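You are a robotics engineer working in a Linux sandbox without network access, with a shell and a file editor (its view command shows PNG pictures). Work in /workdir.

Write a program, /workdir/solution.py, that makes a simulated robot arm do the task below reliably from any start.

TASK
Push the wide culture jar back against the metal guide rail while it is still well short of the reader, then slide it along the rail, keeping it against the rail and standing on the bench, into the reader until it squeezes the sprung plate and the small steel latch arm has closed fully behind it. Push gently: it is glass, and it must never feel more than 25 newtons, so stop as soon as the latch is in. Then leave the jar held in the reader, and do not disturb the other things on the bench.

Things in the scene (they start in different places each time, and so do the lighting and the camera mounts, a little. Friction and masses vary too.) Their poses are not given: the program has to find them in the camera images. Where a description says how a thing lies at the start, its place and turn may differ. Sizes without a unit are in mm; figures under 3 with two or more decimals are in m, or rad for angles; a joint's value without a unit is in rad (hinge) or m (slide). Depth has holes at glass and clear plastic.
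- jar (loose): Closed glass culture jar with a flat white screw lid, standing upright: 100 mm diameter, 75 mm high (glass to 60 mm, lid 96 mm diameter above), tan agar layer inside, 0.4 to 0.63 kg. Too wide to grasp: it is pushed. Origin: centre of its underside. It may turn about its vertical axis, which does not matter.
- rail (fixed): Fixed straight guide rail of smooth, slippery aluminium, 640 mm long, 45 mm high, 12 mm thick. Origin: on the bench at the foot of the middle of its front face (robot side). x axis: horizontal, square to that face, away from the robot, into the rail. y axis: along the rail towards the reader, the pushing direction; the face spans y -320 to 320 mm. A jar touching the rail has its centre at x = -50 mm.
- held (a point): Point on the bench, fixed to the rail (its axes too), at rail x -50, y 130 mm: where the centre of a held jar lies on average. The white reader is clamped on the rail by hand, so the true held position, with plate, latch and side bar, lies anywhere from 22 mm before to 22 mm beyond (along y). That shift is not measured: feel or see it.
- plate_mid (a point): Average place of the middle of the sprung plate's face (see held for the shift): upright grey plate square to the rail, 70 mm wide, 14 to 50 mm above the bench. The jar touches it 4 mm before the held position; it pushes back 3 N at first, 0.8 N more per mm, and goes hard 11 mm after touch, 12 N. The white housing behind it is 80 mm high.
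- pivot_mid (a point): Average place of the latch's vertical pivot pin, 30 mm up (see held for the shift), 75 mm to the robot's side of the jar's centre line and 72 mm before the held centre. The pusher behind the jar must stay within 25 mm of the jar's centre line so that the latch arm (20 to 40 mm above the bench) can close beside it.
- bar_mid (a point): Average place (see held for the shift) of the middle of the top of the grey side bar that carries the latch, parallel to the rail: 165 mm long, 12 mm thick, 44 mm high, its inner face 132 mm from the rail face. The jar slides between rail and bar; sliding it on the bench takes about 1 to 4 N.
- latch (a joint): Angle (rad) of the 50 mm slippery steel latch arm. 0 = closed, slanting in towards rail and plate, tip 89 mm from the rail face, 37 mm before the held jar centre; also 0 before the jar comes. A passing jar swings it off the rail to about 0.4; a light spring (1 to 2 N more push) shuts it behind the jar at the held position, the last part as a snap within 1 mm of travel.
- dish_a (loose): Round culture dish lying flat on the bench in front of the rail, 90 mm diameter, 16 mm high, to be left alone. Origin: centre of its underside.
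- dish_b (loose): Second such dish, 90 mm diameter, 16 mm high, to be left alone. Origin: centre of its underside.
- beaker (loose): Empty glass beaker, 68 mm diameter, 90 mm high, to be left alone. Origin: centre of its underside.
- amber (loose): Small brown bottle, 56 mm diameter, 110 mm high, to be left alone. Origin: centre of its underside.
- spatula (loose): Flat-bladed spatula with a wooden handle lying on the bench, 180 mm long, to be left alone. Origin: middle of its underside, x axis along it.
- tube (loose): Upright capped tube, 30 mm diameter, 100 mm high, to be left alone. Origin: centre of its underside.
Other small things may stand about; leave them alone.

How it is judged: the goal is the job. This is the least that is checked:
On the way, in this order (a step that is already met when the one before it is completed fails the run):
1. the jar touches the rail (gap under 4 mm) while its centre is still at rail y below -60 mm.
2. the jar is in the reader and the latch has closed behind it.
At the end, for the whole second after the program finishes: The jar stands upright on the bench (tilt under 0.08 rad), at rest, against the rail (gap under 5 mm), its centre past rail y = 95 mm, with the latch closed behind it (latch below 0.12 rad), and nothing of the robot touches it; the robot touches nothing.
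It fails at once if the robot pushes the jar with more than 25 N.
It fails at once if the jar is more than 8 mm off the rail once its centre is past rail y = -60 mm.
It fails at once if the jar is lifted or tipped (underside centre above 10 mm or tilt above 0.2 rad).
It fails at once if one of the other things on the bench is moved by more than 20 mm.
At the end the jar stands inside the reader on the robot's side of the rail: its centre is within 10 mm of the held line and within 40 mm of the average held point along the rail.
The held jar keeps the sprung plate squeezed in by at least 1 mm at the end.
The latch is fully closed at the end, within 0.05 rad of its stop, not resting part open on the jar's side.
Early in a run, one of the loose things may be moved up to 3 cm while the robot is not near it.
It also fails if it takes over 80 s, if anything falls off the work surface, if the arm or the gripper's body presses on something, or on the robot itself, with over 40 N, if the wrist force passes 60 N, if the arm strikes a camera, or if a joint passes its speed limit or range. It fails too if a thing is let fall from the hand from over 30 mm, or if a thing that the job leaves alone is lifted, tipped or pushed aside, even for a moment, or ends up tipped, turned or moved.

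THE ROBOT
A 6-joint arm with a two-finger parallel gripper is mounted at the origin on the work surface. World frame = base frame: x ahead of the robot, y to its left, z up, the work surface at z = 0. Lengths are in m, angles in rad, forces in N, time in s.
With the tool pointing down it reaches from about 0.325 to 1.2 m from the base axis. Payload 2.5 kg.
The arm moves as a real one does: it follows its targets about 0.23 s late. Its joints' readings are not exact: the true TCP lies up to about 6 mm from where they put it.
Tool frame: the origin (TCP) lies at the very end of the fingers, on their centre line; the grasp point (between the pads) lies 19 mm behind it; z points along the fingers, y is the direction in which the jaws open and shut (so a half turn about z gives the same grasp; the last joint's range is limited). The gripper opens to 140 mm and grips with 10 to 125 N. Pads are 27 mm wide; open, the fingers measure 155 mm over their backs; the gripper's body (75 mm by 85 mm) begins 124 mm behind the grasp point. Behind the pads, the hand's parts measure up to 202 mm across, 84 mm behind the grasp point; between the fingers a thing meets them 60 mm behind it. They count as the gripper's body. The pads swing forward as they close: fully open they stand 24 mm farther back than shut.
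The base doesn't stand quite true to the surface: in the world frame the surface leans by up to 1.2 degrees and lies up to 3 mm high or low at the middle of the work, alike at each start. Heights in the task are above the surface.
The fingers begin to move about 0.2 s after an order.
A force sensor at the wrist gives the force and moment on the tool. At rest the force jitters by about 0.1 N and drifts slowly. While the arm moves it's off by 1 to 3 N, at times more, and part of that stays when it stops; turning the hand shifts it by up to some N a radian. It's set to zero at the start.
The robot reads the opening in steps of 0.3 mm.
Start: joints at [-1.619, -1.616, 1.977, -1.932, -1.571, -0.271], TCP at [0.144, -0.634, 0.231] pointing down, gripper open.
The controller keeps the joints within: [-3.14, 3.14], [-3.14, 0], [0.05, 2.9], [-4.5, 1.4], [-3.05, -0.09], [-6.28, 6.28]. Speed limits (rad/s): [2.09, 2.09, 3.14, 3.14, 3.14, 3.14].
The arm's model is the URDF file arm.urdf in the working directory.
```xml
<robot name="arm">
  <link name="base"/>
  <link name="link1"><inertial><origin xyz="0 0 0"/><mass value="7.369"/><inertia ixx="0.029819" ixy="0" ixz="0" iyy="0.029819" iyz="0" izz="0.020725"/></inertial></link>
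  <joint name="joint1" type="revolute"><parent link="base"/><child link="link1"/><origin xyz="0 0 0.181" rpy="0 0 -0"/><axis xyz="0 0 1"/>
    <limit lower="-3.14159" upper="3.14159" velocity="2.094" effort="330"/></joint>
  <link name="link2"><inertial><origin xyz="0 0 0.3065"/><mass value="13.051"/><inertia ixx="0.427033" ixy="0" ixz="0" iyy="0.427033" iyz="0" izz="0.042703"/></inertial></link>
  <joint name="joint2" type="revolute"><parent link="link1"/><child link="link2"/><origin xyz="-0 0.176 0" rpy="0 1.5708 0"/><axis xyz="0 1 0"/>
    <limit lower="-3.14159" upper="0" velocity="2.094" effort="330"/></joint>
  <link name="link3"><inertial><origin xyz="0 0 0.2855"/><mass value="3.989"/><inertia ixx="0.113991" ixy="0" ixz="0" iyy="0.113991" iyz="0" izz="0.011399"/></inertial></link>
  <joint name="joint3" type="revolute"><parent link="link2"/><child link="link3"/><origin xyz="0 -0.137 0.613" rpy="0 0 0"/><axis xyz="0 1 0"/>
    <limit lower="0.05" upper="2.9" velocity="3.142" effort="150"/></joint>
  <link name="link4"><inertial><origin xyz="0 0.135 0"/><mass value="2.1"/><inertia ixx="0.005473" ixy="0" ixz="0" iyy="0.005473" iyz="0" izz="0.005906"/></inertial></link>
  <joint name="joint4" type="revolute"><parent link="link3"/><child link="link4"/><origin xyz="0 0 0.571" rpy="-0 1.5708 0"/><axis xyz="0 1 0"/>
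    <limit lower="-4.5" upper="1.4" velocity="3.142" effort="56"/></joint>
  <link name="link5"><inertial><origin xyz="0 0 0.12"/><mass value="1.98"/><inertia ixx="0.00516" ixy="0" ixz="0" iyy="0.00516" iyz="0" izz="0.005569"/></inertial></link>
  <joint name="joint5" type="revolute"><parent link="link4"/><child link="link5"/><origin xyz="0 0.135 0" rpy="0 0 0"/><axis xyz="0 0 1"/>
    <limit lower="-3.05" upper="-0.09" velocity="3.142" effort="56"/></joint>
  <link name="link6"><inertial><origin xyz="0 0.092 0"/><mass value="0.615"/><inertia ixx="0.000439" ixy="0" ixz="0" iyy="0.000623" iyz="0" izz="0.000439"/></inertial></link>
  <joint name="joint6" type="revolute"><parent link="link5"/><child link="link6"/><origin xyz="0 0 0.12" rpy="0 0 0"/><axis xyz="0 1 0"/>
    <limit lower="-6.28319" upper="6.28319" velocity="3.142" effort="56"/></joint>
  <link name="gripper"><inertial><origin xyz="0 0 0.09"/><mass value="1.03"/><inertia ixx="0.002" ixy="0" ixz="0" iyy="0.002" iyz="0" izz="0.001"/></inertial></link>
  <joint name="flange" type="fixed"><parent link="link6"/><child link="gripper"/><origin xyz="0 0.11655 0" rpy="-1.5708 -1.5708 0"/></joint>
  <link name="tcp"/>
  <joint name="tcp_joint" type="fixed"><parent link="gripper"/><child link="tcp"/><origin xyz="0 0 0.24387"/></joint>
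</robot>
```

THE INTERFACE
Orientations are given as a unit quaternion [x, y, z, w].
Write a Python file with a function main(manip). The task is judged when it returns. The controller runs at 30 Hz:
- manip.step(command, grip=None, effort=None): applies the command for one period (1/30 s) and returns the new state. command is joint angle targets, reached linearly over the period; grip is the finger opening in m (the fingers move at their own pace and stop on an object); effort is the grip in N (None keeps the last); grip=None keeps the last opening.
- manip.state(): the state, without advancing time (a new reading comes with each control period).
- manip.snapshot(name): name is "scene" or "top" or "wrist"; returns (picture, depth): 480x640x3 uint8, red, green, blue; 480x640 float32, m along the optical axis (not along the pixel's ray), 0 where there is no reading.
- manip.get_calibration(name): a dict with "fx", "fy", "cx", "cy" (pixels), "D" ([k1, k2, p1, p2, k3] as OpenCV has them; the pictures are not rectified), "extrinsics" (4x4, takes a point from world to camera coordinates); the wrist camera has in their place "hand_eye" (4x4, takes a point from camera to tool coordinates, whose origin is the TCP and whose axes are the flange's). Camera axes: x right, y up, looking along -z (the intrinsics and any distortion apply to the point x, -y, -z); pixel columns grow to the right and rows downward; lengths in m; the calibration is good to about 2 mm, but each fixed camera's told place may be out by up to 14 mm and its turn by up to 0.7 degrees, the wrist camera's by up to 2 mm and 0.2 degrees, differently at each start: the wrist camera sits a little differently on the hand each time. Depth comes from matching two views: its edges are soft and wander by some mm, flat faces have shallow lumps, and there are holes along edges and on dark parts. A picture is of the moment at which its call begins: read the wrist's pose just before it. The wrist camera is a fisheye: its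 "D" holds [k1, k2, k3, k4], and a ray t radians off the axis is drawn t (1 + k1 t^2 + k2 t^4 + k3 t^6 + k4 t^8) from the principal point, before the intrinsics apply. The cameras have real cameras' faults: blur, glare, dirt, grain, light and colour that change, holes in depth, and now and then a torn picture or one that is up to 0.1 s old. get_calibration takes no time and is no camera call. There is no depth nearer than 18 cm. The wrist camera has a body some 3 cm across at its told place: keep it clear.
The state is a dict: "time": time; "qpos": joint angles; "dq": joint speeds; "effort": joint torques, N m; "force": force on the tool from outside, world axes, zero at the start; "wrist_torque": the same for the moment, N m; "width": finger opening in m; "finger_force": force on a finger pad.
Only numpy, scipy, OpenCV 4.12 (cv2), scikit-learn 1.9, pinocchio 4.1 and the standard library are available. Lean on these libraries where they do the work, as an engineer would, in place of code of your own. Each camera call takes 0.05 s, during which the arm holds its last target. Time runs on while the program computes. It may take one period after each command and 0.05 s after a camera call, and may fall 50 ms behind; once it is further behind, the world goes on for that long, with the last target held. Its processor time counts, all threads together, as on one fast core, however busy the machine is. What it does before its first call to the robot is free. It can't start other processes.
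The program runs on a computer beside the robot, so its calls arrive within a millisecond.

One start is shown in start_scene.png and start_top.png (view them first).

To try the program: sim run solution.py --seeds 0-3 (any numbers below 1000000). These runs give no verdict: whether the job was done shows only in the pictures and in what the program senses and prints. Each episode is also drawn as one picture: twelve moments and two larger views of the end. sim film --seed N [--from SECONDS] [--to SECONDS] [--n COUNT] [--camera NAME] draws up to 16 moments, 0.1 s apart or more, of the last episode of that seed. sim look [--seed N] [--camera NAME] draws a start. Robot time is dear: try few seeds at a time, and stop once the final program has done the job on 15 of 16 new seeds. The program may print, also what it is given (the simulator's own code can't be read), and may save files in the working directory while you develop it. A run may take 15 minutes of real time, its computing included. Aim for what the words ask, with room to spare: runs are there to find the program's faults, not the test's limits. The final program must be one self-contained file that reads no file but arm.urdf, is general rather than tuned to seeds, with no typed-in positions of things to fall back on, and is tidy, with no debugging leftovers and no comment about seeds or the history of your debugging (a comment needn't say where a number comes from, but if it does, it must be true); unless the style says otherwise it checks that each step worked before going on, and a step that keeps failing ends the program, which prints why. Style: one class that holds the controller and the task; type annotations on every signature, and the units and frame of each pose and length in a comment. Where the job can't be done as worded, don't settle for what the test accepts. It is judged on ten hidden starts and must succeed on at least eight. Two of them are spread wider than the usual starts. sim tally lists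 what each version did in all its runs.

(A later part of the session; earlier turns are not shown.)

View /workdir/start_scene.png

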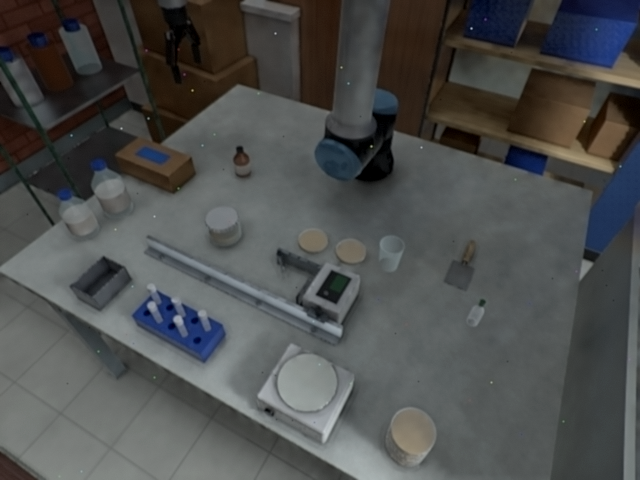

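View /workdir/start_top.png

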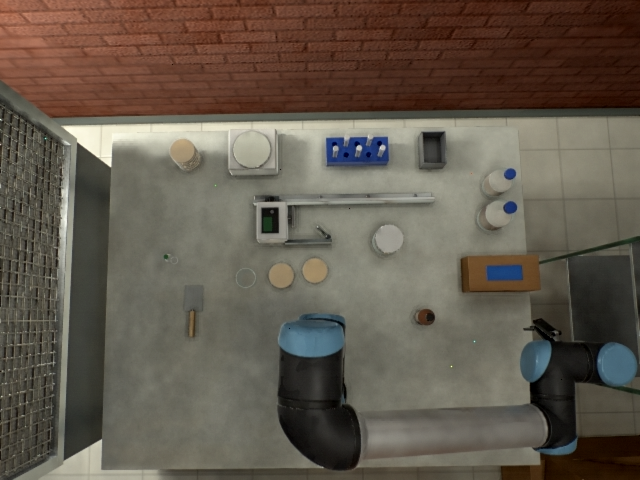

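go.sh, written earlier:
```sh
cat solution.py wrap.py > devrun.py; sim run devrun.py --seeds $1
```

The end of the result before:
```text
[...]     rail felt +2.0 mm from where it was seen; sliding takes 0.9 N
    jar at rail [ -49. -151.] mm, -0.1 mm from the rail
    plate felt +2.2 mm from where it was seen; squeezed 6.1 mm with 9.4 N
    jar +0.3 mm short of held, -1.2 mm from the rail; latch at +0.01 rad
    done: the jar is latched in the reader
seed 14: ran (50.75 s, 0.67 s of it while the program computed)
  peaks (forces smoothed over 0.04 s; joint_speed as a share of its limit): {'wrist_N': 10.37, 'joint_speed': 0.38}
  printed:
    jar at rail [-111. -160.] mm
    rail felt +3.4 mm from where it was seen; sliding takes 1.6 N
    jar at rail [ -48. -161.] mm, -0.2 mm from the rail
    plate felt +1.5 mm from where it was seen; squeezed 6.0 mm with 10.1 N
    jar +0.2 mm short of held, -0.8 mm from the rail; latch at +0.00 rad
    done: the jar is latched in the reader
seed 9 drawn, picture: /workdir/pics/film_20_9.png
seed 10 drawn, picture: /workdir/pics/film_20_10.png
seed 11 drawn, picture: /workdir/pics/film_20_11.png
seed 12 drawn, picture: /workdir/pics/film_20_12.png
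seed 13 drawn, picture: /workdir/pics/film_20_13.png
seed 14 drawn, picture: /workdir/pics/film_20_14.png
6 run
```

```bash
cd /workdir; sim run solution.py --seeds 15-22; sim run solution.py --seeds 28; sim run solution.py --seeds 30
```

```text
seed 15: ran (50.64 s, 0.69 s of it while the program computed)
  peaks (forces smoothed over 0.04 s; joint_speed as a share of its limit): {'wrist_N': 9.14, 'joint_speed': 0.39}
  printed:
    jar at rail [-136. -162.] mm
    rail felt +2.0 mm from where it was seen; sliding takes 1.1 N
    jar at rail [ -52. -163.] mm, -0.5 mm from the rail
    plate felt -1.9 mm from where it was seen; squeezed 6.2 mm with 9.1 N
    jar +1.4 mm short of held, -0.2 mm from the rail; latch at +0.00 rad
    done: the jar is latched in the reader
seed 16: ran (51.4 s, 0.62 s of it while the program computed)
  peaks (forces smoothed over 0.04 s; joint_speed as a share of its limit): {'wrist_N': 9.63, 'joint_speed': 0.38}
  printed:
    jar at rail [-143. -149.] mm
    rail felt +3.8 mm from where it was seen; sliding takes 0.9 N
    jar at rail [ -49. -151.] mm, 0.0 mm from the rail
    plate felt +0.7 mm from where it was seen; squeezed 6.0 mm with 9.3 N
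    jar +0.7 mm short of held, -0.7 mm from the rail; latch at -0.01 rad
    done: the jar is latched in the reader
seed 17: ran (50.85 s, 0.7 s of it while the program computed)
  peaks (forces smoothed over 0.04 s; joint_speed as a share of its limit): {'wrist_N': 9.41, 'joint_speed': 0.38}
  printed:
    jar at rail [-121. -175.] mm
    rail felt +1.7 mm from where it was seen; sliding takes 0.9 N
    jar at rail [ -50. -175.] mm, -0.1 mm from the rail
    plate felt +0.3 mm from where it was seen; squeezed 6.1 mm with 9.4 N
    jar +0.9 mm short of held, -0.3 mm from the rail; latch at -0.01 rad
    done: the jar is latched in the reader
seed 18: ran (52.49 s, 0.68 s of it while the program computed)
  peaks (forces smoothed over 0.04 s; joint_speed as a share of its limit): {'wrist_N': 9.31, 'joint_speed': 0.41}
  printed:
    jar at rail [-110. -187.] mm
    rail felt +3.9 mm from where it was seen; sliding takes 0.9 N
    jar at rail [ -48. -189.] mm, -0.7 mm from the rail
    plate felt +1.4 mm from where it was seen; squeezed 6.2 mm with 9.2 N
    jar +0.4 mm short of held, -0.7 mm from the rail; latch at -0.02 rad
    done: the jar is latched in the reader
seed 19: ran (49.4 s, 0.68 s of it while the program computed)
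  peaks (forces smoothed over 0.04 s; joint_speed as a share of its limit): {'wrist_N': 9.66, 'joint_speed': 0.38}
  printed:
    jar at rail [-101. -143.] mm
    rail felt +2.4 mm from where it was seen; sliding takes 1.5 N
    jar at rail [ -50. -144.] mm, -0.0 mm from the rail
    plate felt +0.3 mm from where it was seen; squeezed 6.1 mm with 9.3 N
    jar -0.0 mm short of held, -0.9 mm from the rail; latch at -0.00 rad
    done: the jar is latched in the reader
seed 20: ran (52.84 s, 0.46 s of it while the program computed)
  peaks (forces smoothed over 0.04 s; joint_speed as a share of its limit): {'wrist_N': 9.75, 'joint_speed': 0.38}
  printed:
    jar at rail [-141. -216.] mm
    rail felt +2.2 mm from where it was seen; sliding takes 1.0 N
    jar at rail [ -50. -217.] mm, 0.1 mm from the rail
    plate felt +0.7 mm from where it was seen; squeezed 6.0 mm with 9.7 N
    jar +0.3 mm short of held, -0.7 mm from the rail; latch at +0.01 rad
    done: the jar is latched in the reader
seed 21: ran (50.64 s, 0.69 s of it while the program computed)
  peaks (forces smoothed over 0.04 s; joint_speed as a share of its limit): {'wrist_N': 9.45, 'joint_speed': 0.38}
  printed:
    jar at rail [ -86. -193.] mm
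    rail felt +1.5 mm from where it was seen; sliding takes 0.8 N
    jar at rail [ -50. -194.] mm, -0.5 mm from the rail
    plate felt +1.0 mm from where it was seen; squeezed 6.1 mm with 9.3 N
    jar +0.7 mm short of held, -0.9 mm from the rail; latch at -0.00 rad
    done: the jar is latched in the reader
seed 22: ran (48.44 s, 0.72 s of it while the program computed)
  peaks (forces smoothed over 0.04 s; joint_speed as a share of its limit): {'wrist_N': 9.96, 'joint_speed': 0.38}
  printed:
    jar at rail [ -86. -143.] mm
    rail felt +1.0 mm from where it was seen; sliding takes 1.4 N
    jar at rail [ -50. -145.] mm, -0.2 mm from the rail
    plate felt +0.3 mm from where it was seen; squeezed 5.9 mm with 9.7 N
    jar +1.5 mm short of held, -0.6 mm from the rail; latch at -0.00 rad
    done: the jar is latched in the reader
seed 15 drawn, picture: /workdir/pics/film_28_15.png
seed 16 drawn, picture: /workdir/pics/film_28_16.png
seed 17 drawn, picture: /workdir/pics/film_28_17.png
seed 18 drawn, picture: /workdir/pics/film_28_18.png
seed 19 drawn, picture: /workdir/pics/film_28_19.png
seed 20 drawn, picture: /workdir/pics/film_28_20.png
seed 21 drawn, picture: /workdir/pics/film_28_21.png
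seed 22 drawn, picture: /workdir/pics/film_28_22.png
8 run
seed 28: ran (48.63 s, 0.64 s of it while the program computed)
  peaks (forces smoothed over 0.04 s; joint_speed as a share of its limit): {'wrist_N': 9.02, 'joint_speed': 0.4}
  printed:
    jar at rail [-125. -123.] mm
    rail felt -0.1 mm from where it was seen; sliding takes 0.7 N
    jar at rail [ -52. -123.] mm, -0.2 mm from the rail
    plate felt -0.8 mm from where it was seen; squeezed 6.2 mm with 9.3 N
    jar +0.6 mm short of held, -0.4 mm from the rail; latch at -0.00 rad
    done: the jar is latched in the reader
seed 28 drawn, picture: /workdir/pics/film_29_28.png
1 run
seed 30: ran (51.44 s, 0.69 s of it while the program computed)
  peaks (forces smoothed over 0.04 s; joint_speed as a share of its limit): {'wrist_N': 9.12, 'joint_speed': 0.4}
  printed:
    jar at rail [ -93. -211.] mm
    rail felt +2.1 mm from where it was seen; sliding takes 0.9 N
    jar at rail [ -50. -212.] mm, 0.0 mm from the rail
    plate felt -0.8 mm from where it was seen; squeezed 6.2 mm with 8.9 N
    jar +0.9 mm short of held, -0.7 mm from the rail; latch at +0.00 rad
    done: the jar is latched in the reader
seed 30 drawn, picture: /workdir/pics/film_30_30.png
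1 run
```

```bash
cd /workdir; python3 - <<'E'
import cv2,numpy as np,glob
fs=[f'pics/film_20_{s}.png' for s in range(9,15)]+[f'pics/film_28_{s}.png' for s in range(15,23)]+['pics/film_29_28.png','pics/film_30_30.png']
A=[];B=[]
for f in fs:
    im=cv2.imread(f); a=cv2.resize(im[805:925,190:350],None,fx=3,fy=3,interpolation=cv2.INTER_CUBIC); cv2.putText(a,f.split('_')[-1][:-4],(5,25),0,.8,(0,0,255),2); A.append(a)
    x=im[50:200,40:290];y=im[500:650,940:1190]; d=cv2.convertScaleAbs(cv2.absdiff(cv2.blur(x,(2,2)),cv2.blur(y,(2,2))),alpha=4)
    B.append(cv2.resize(cv2.addWeighted(d,1,x,.25,0),None,fx=2,fy=2))
for n,L in(('m',A),('m2',B)): cv2.imwrite(n+'.png',np.vstack([np.hstack(L[k:k+4]) for k in range(0,16,4)]))
E
sim film --seed 28 --from 11 --to 44 --n 16 --camera wrist; sim tally
```

View /workdir/m.png

View /workdir/m2.png

```text
picture: /workdir/pics/part_0_28.png
version 1, cap0.py: 1 runs, on seeds 1; peak wrist force 0 N, highest fall 0 mm, largest shift of a thing to be left alone 0 mm
version 2, cap1.py: 4 runs, on seeds 1-4; peak wrist force 1 N, highest fall 0 mm, largest shift of a thing to be left alone 0 mm
version 3, devrun.py: 1 runs, on seeds 1; peak wrist force 11 N, highest fall 0 mm, largest shift of a thing to be left alone 0 mm
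version 4, devrun.py: 6 runs, on seeds 2-7; peak wrist force 10 N, highest fall 0 mm, largest shift of a thing to be left alone 0 mm
version 5, devA.py: 1 runs, on seeds 8; peak wrist force 12 N, highest fall 0 mm, largest shift of a thing to be left alone 0 mm
version 6, devB.py: 1 runs, on seeds 4; peak wrist force 9 N, highest fall 0 mm, largest shift of a thing to be left alone 0 mm
version 7, solution.py as it stands: 16 runs, on seeds 9-22,28,30; peak wrist force 10 N, highest fall 0 mm, largest shift of a thing to be left alone 0 mm
```

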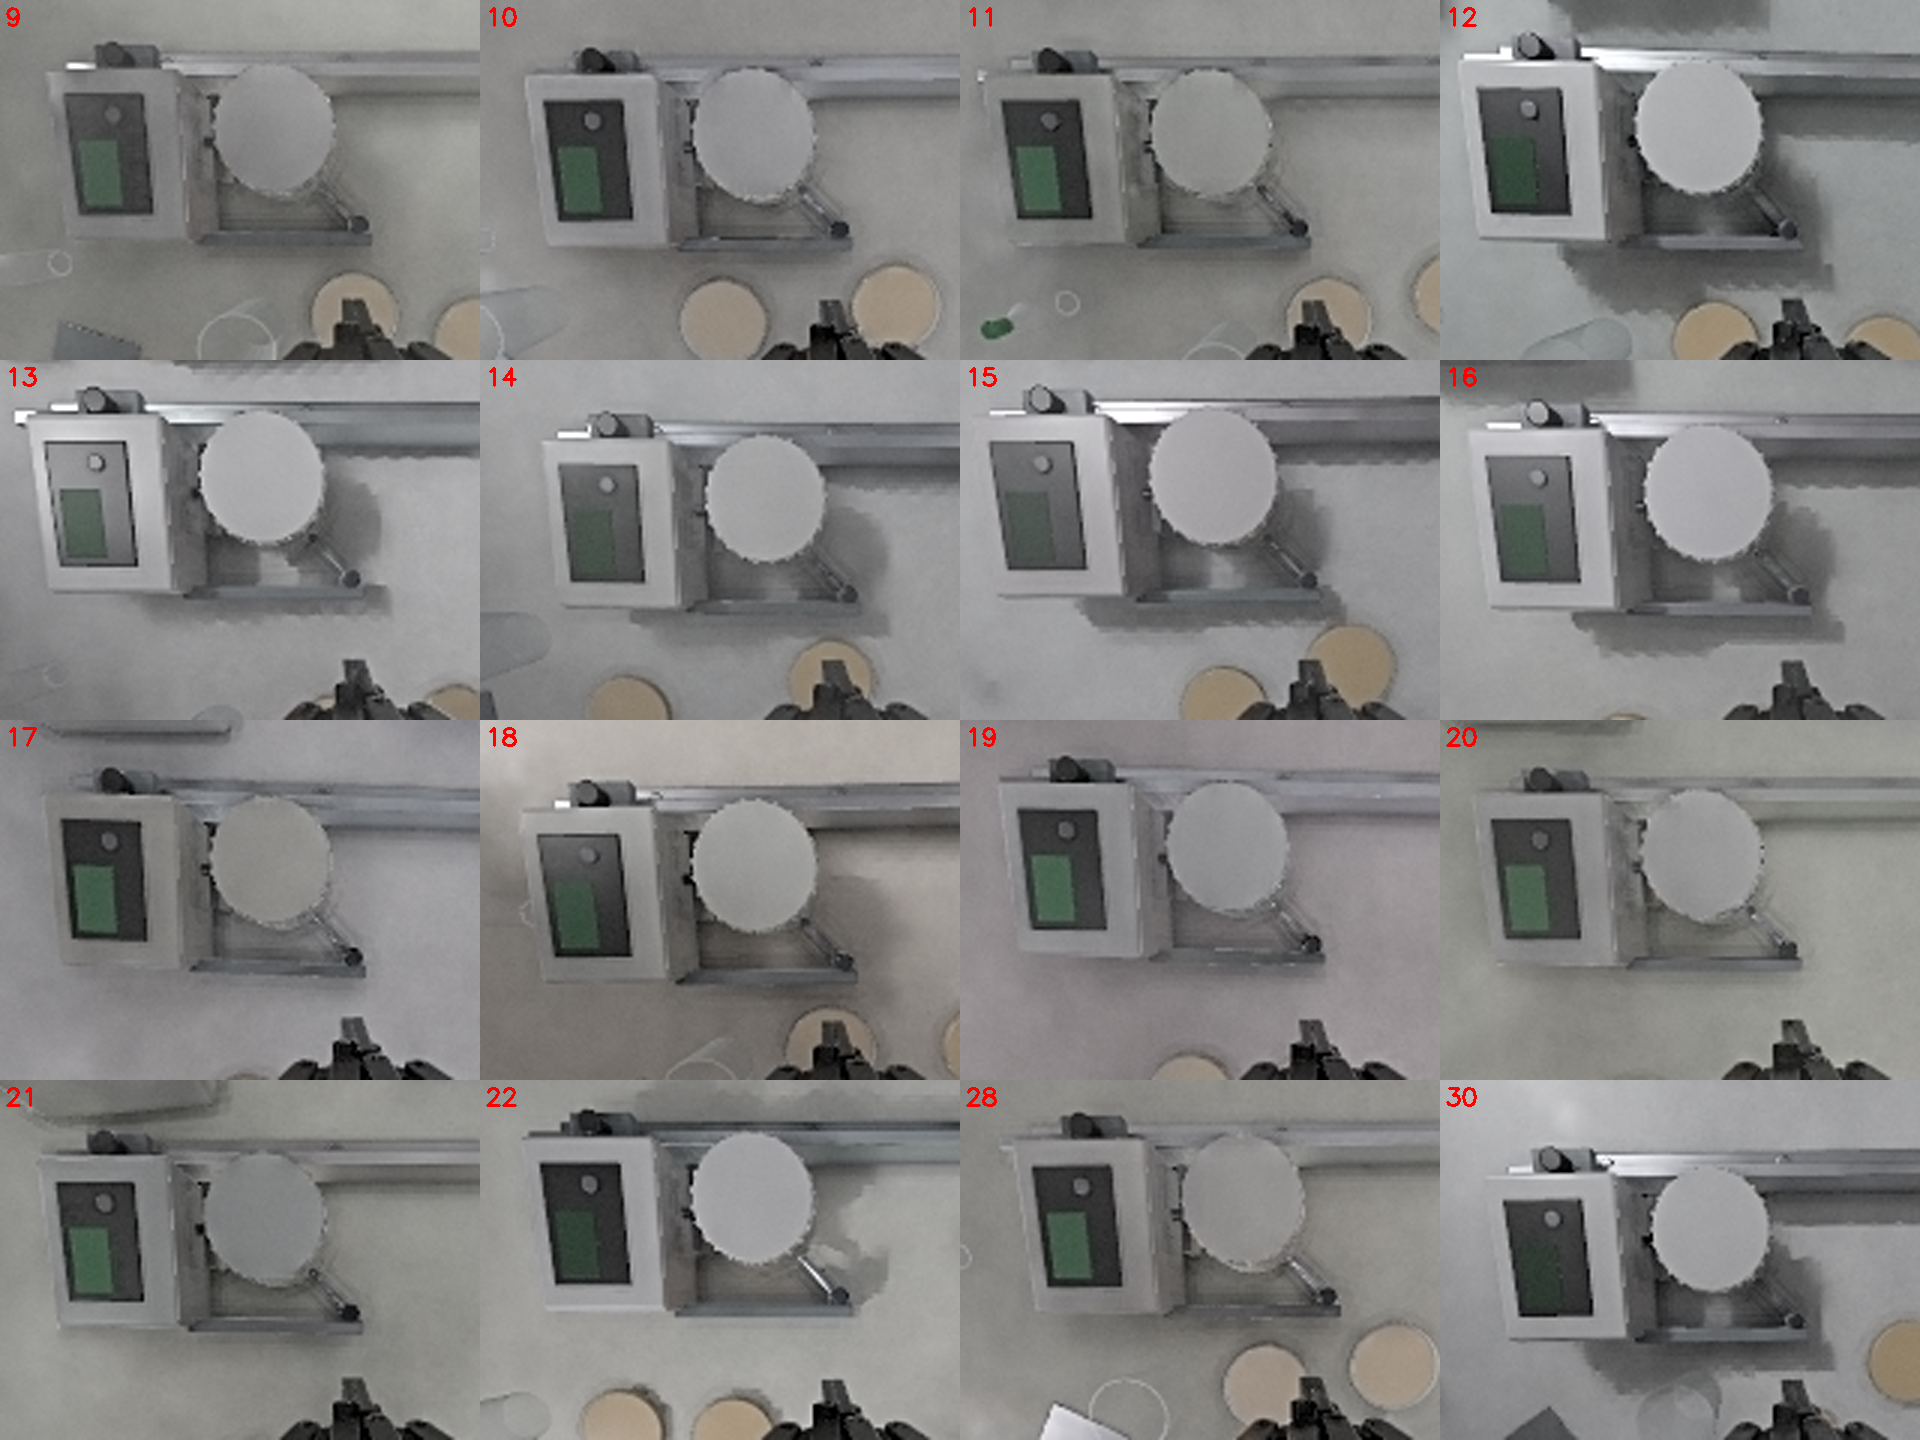

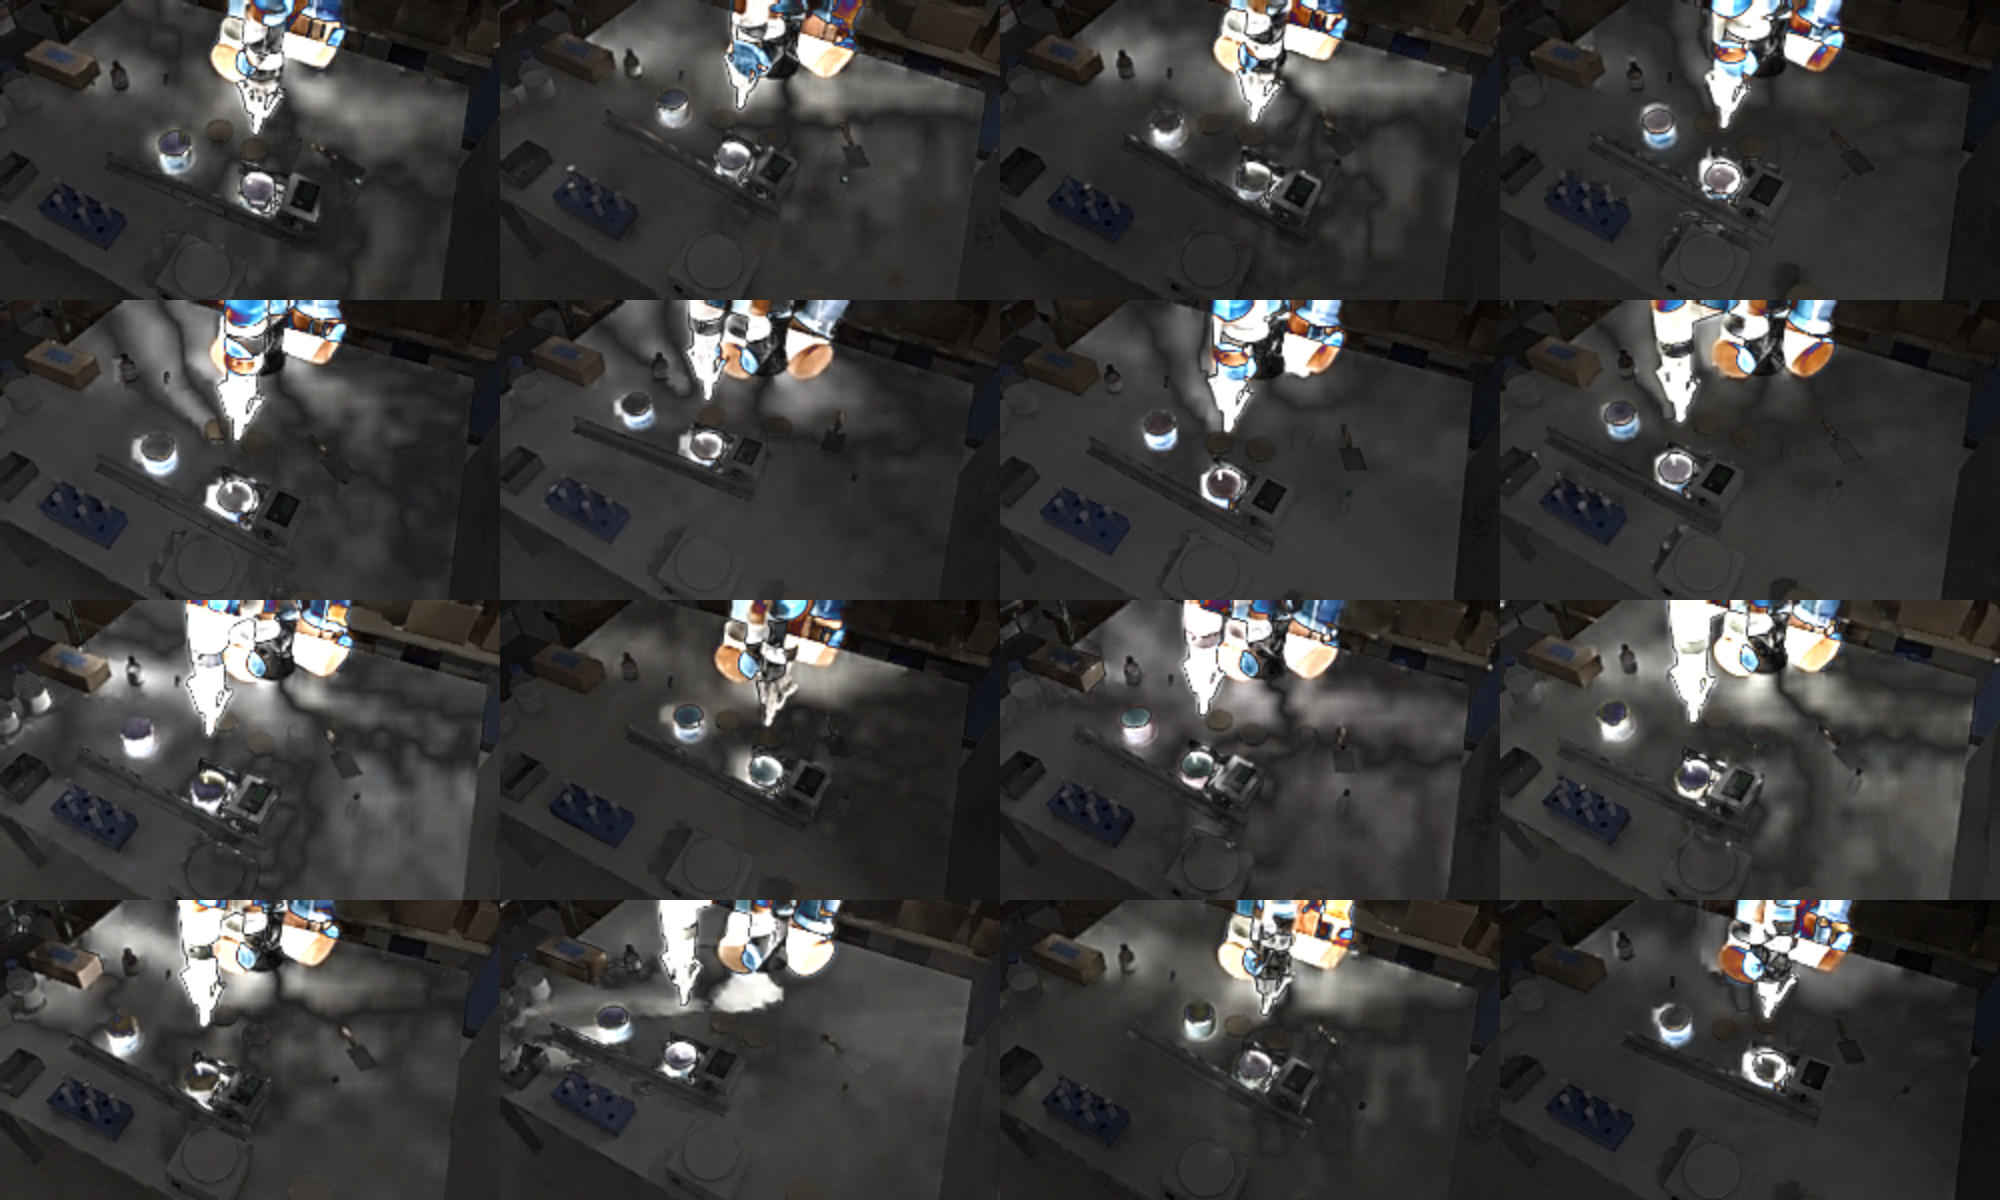

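View /workdir/pics/part_0_28.png

```bash
cd /workdir; mkdir -p dev; mv cap?.py v?.py t?.py an*.py dev.py dev?.py devrun.py wrap.py go.sh L.txt m*.png data dev/; rm -rf __pycache__; ls
```

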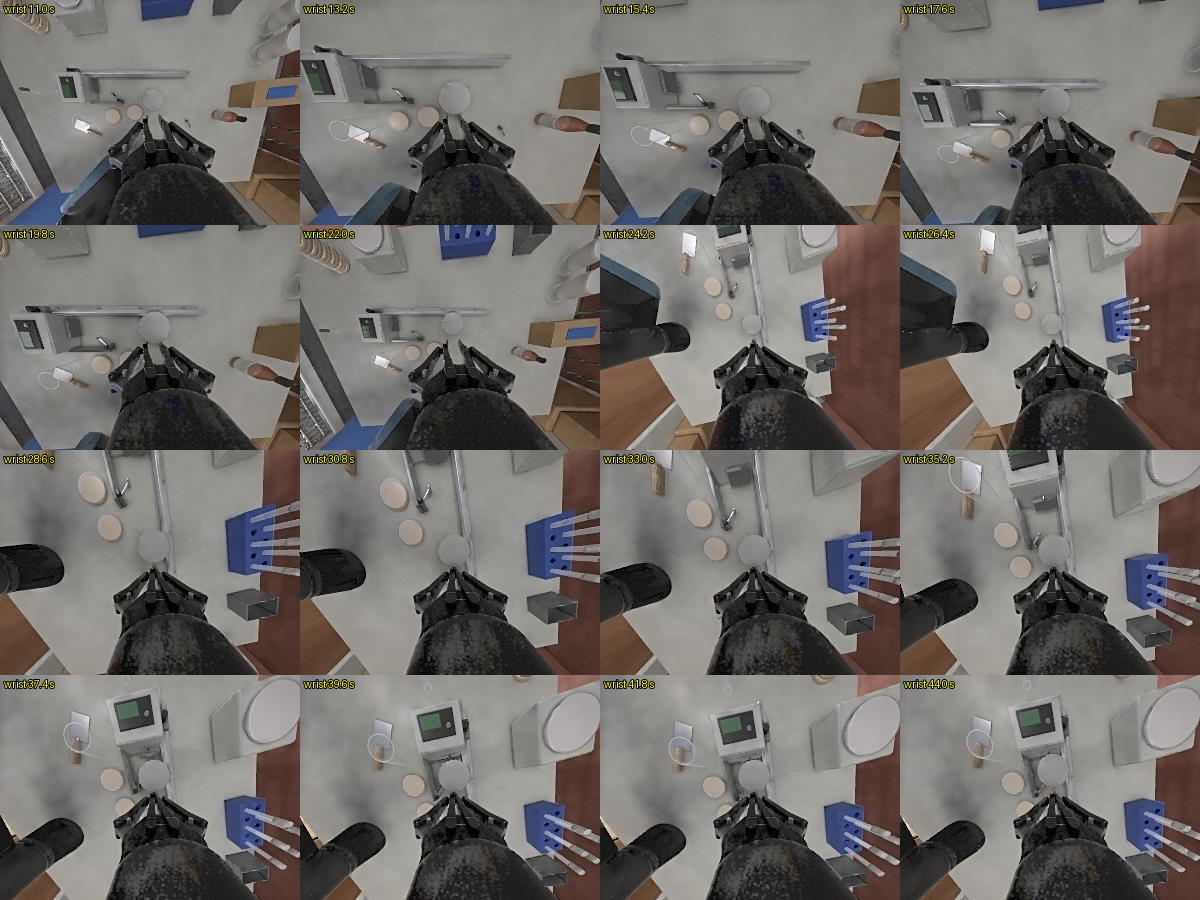

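```text
arm.urdf
dev
pics
solution.py
start_scene.png
start_top.png
```

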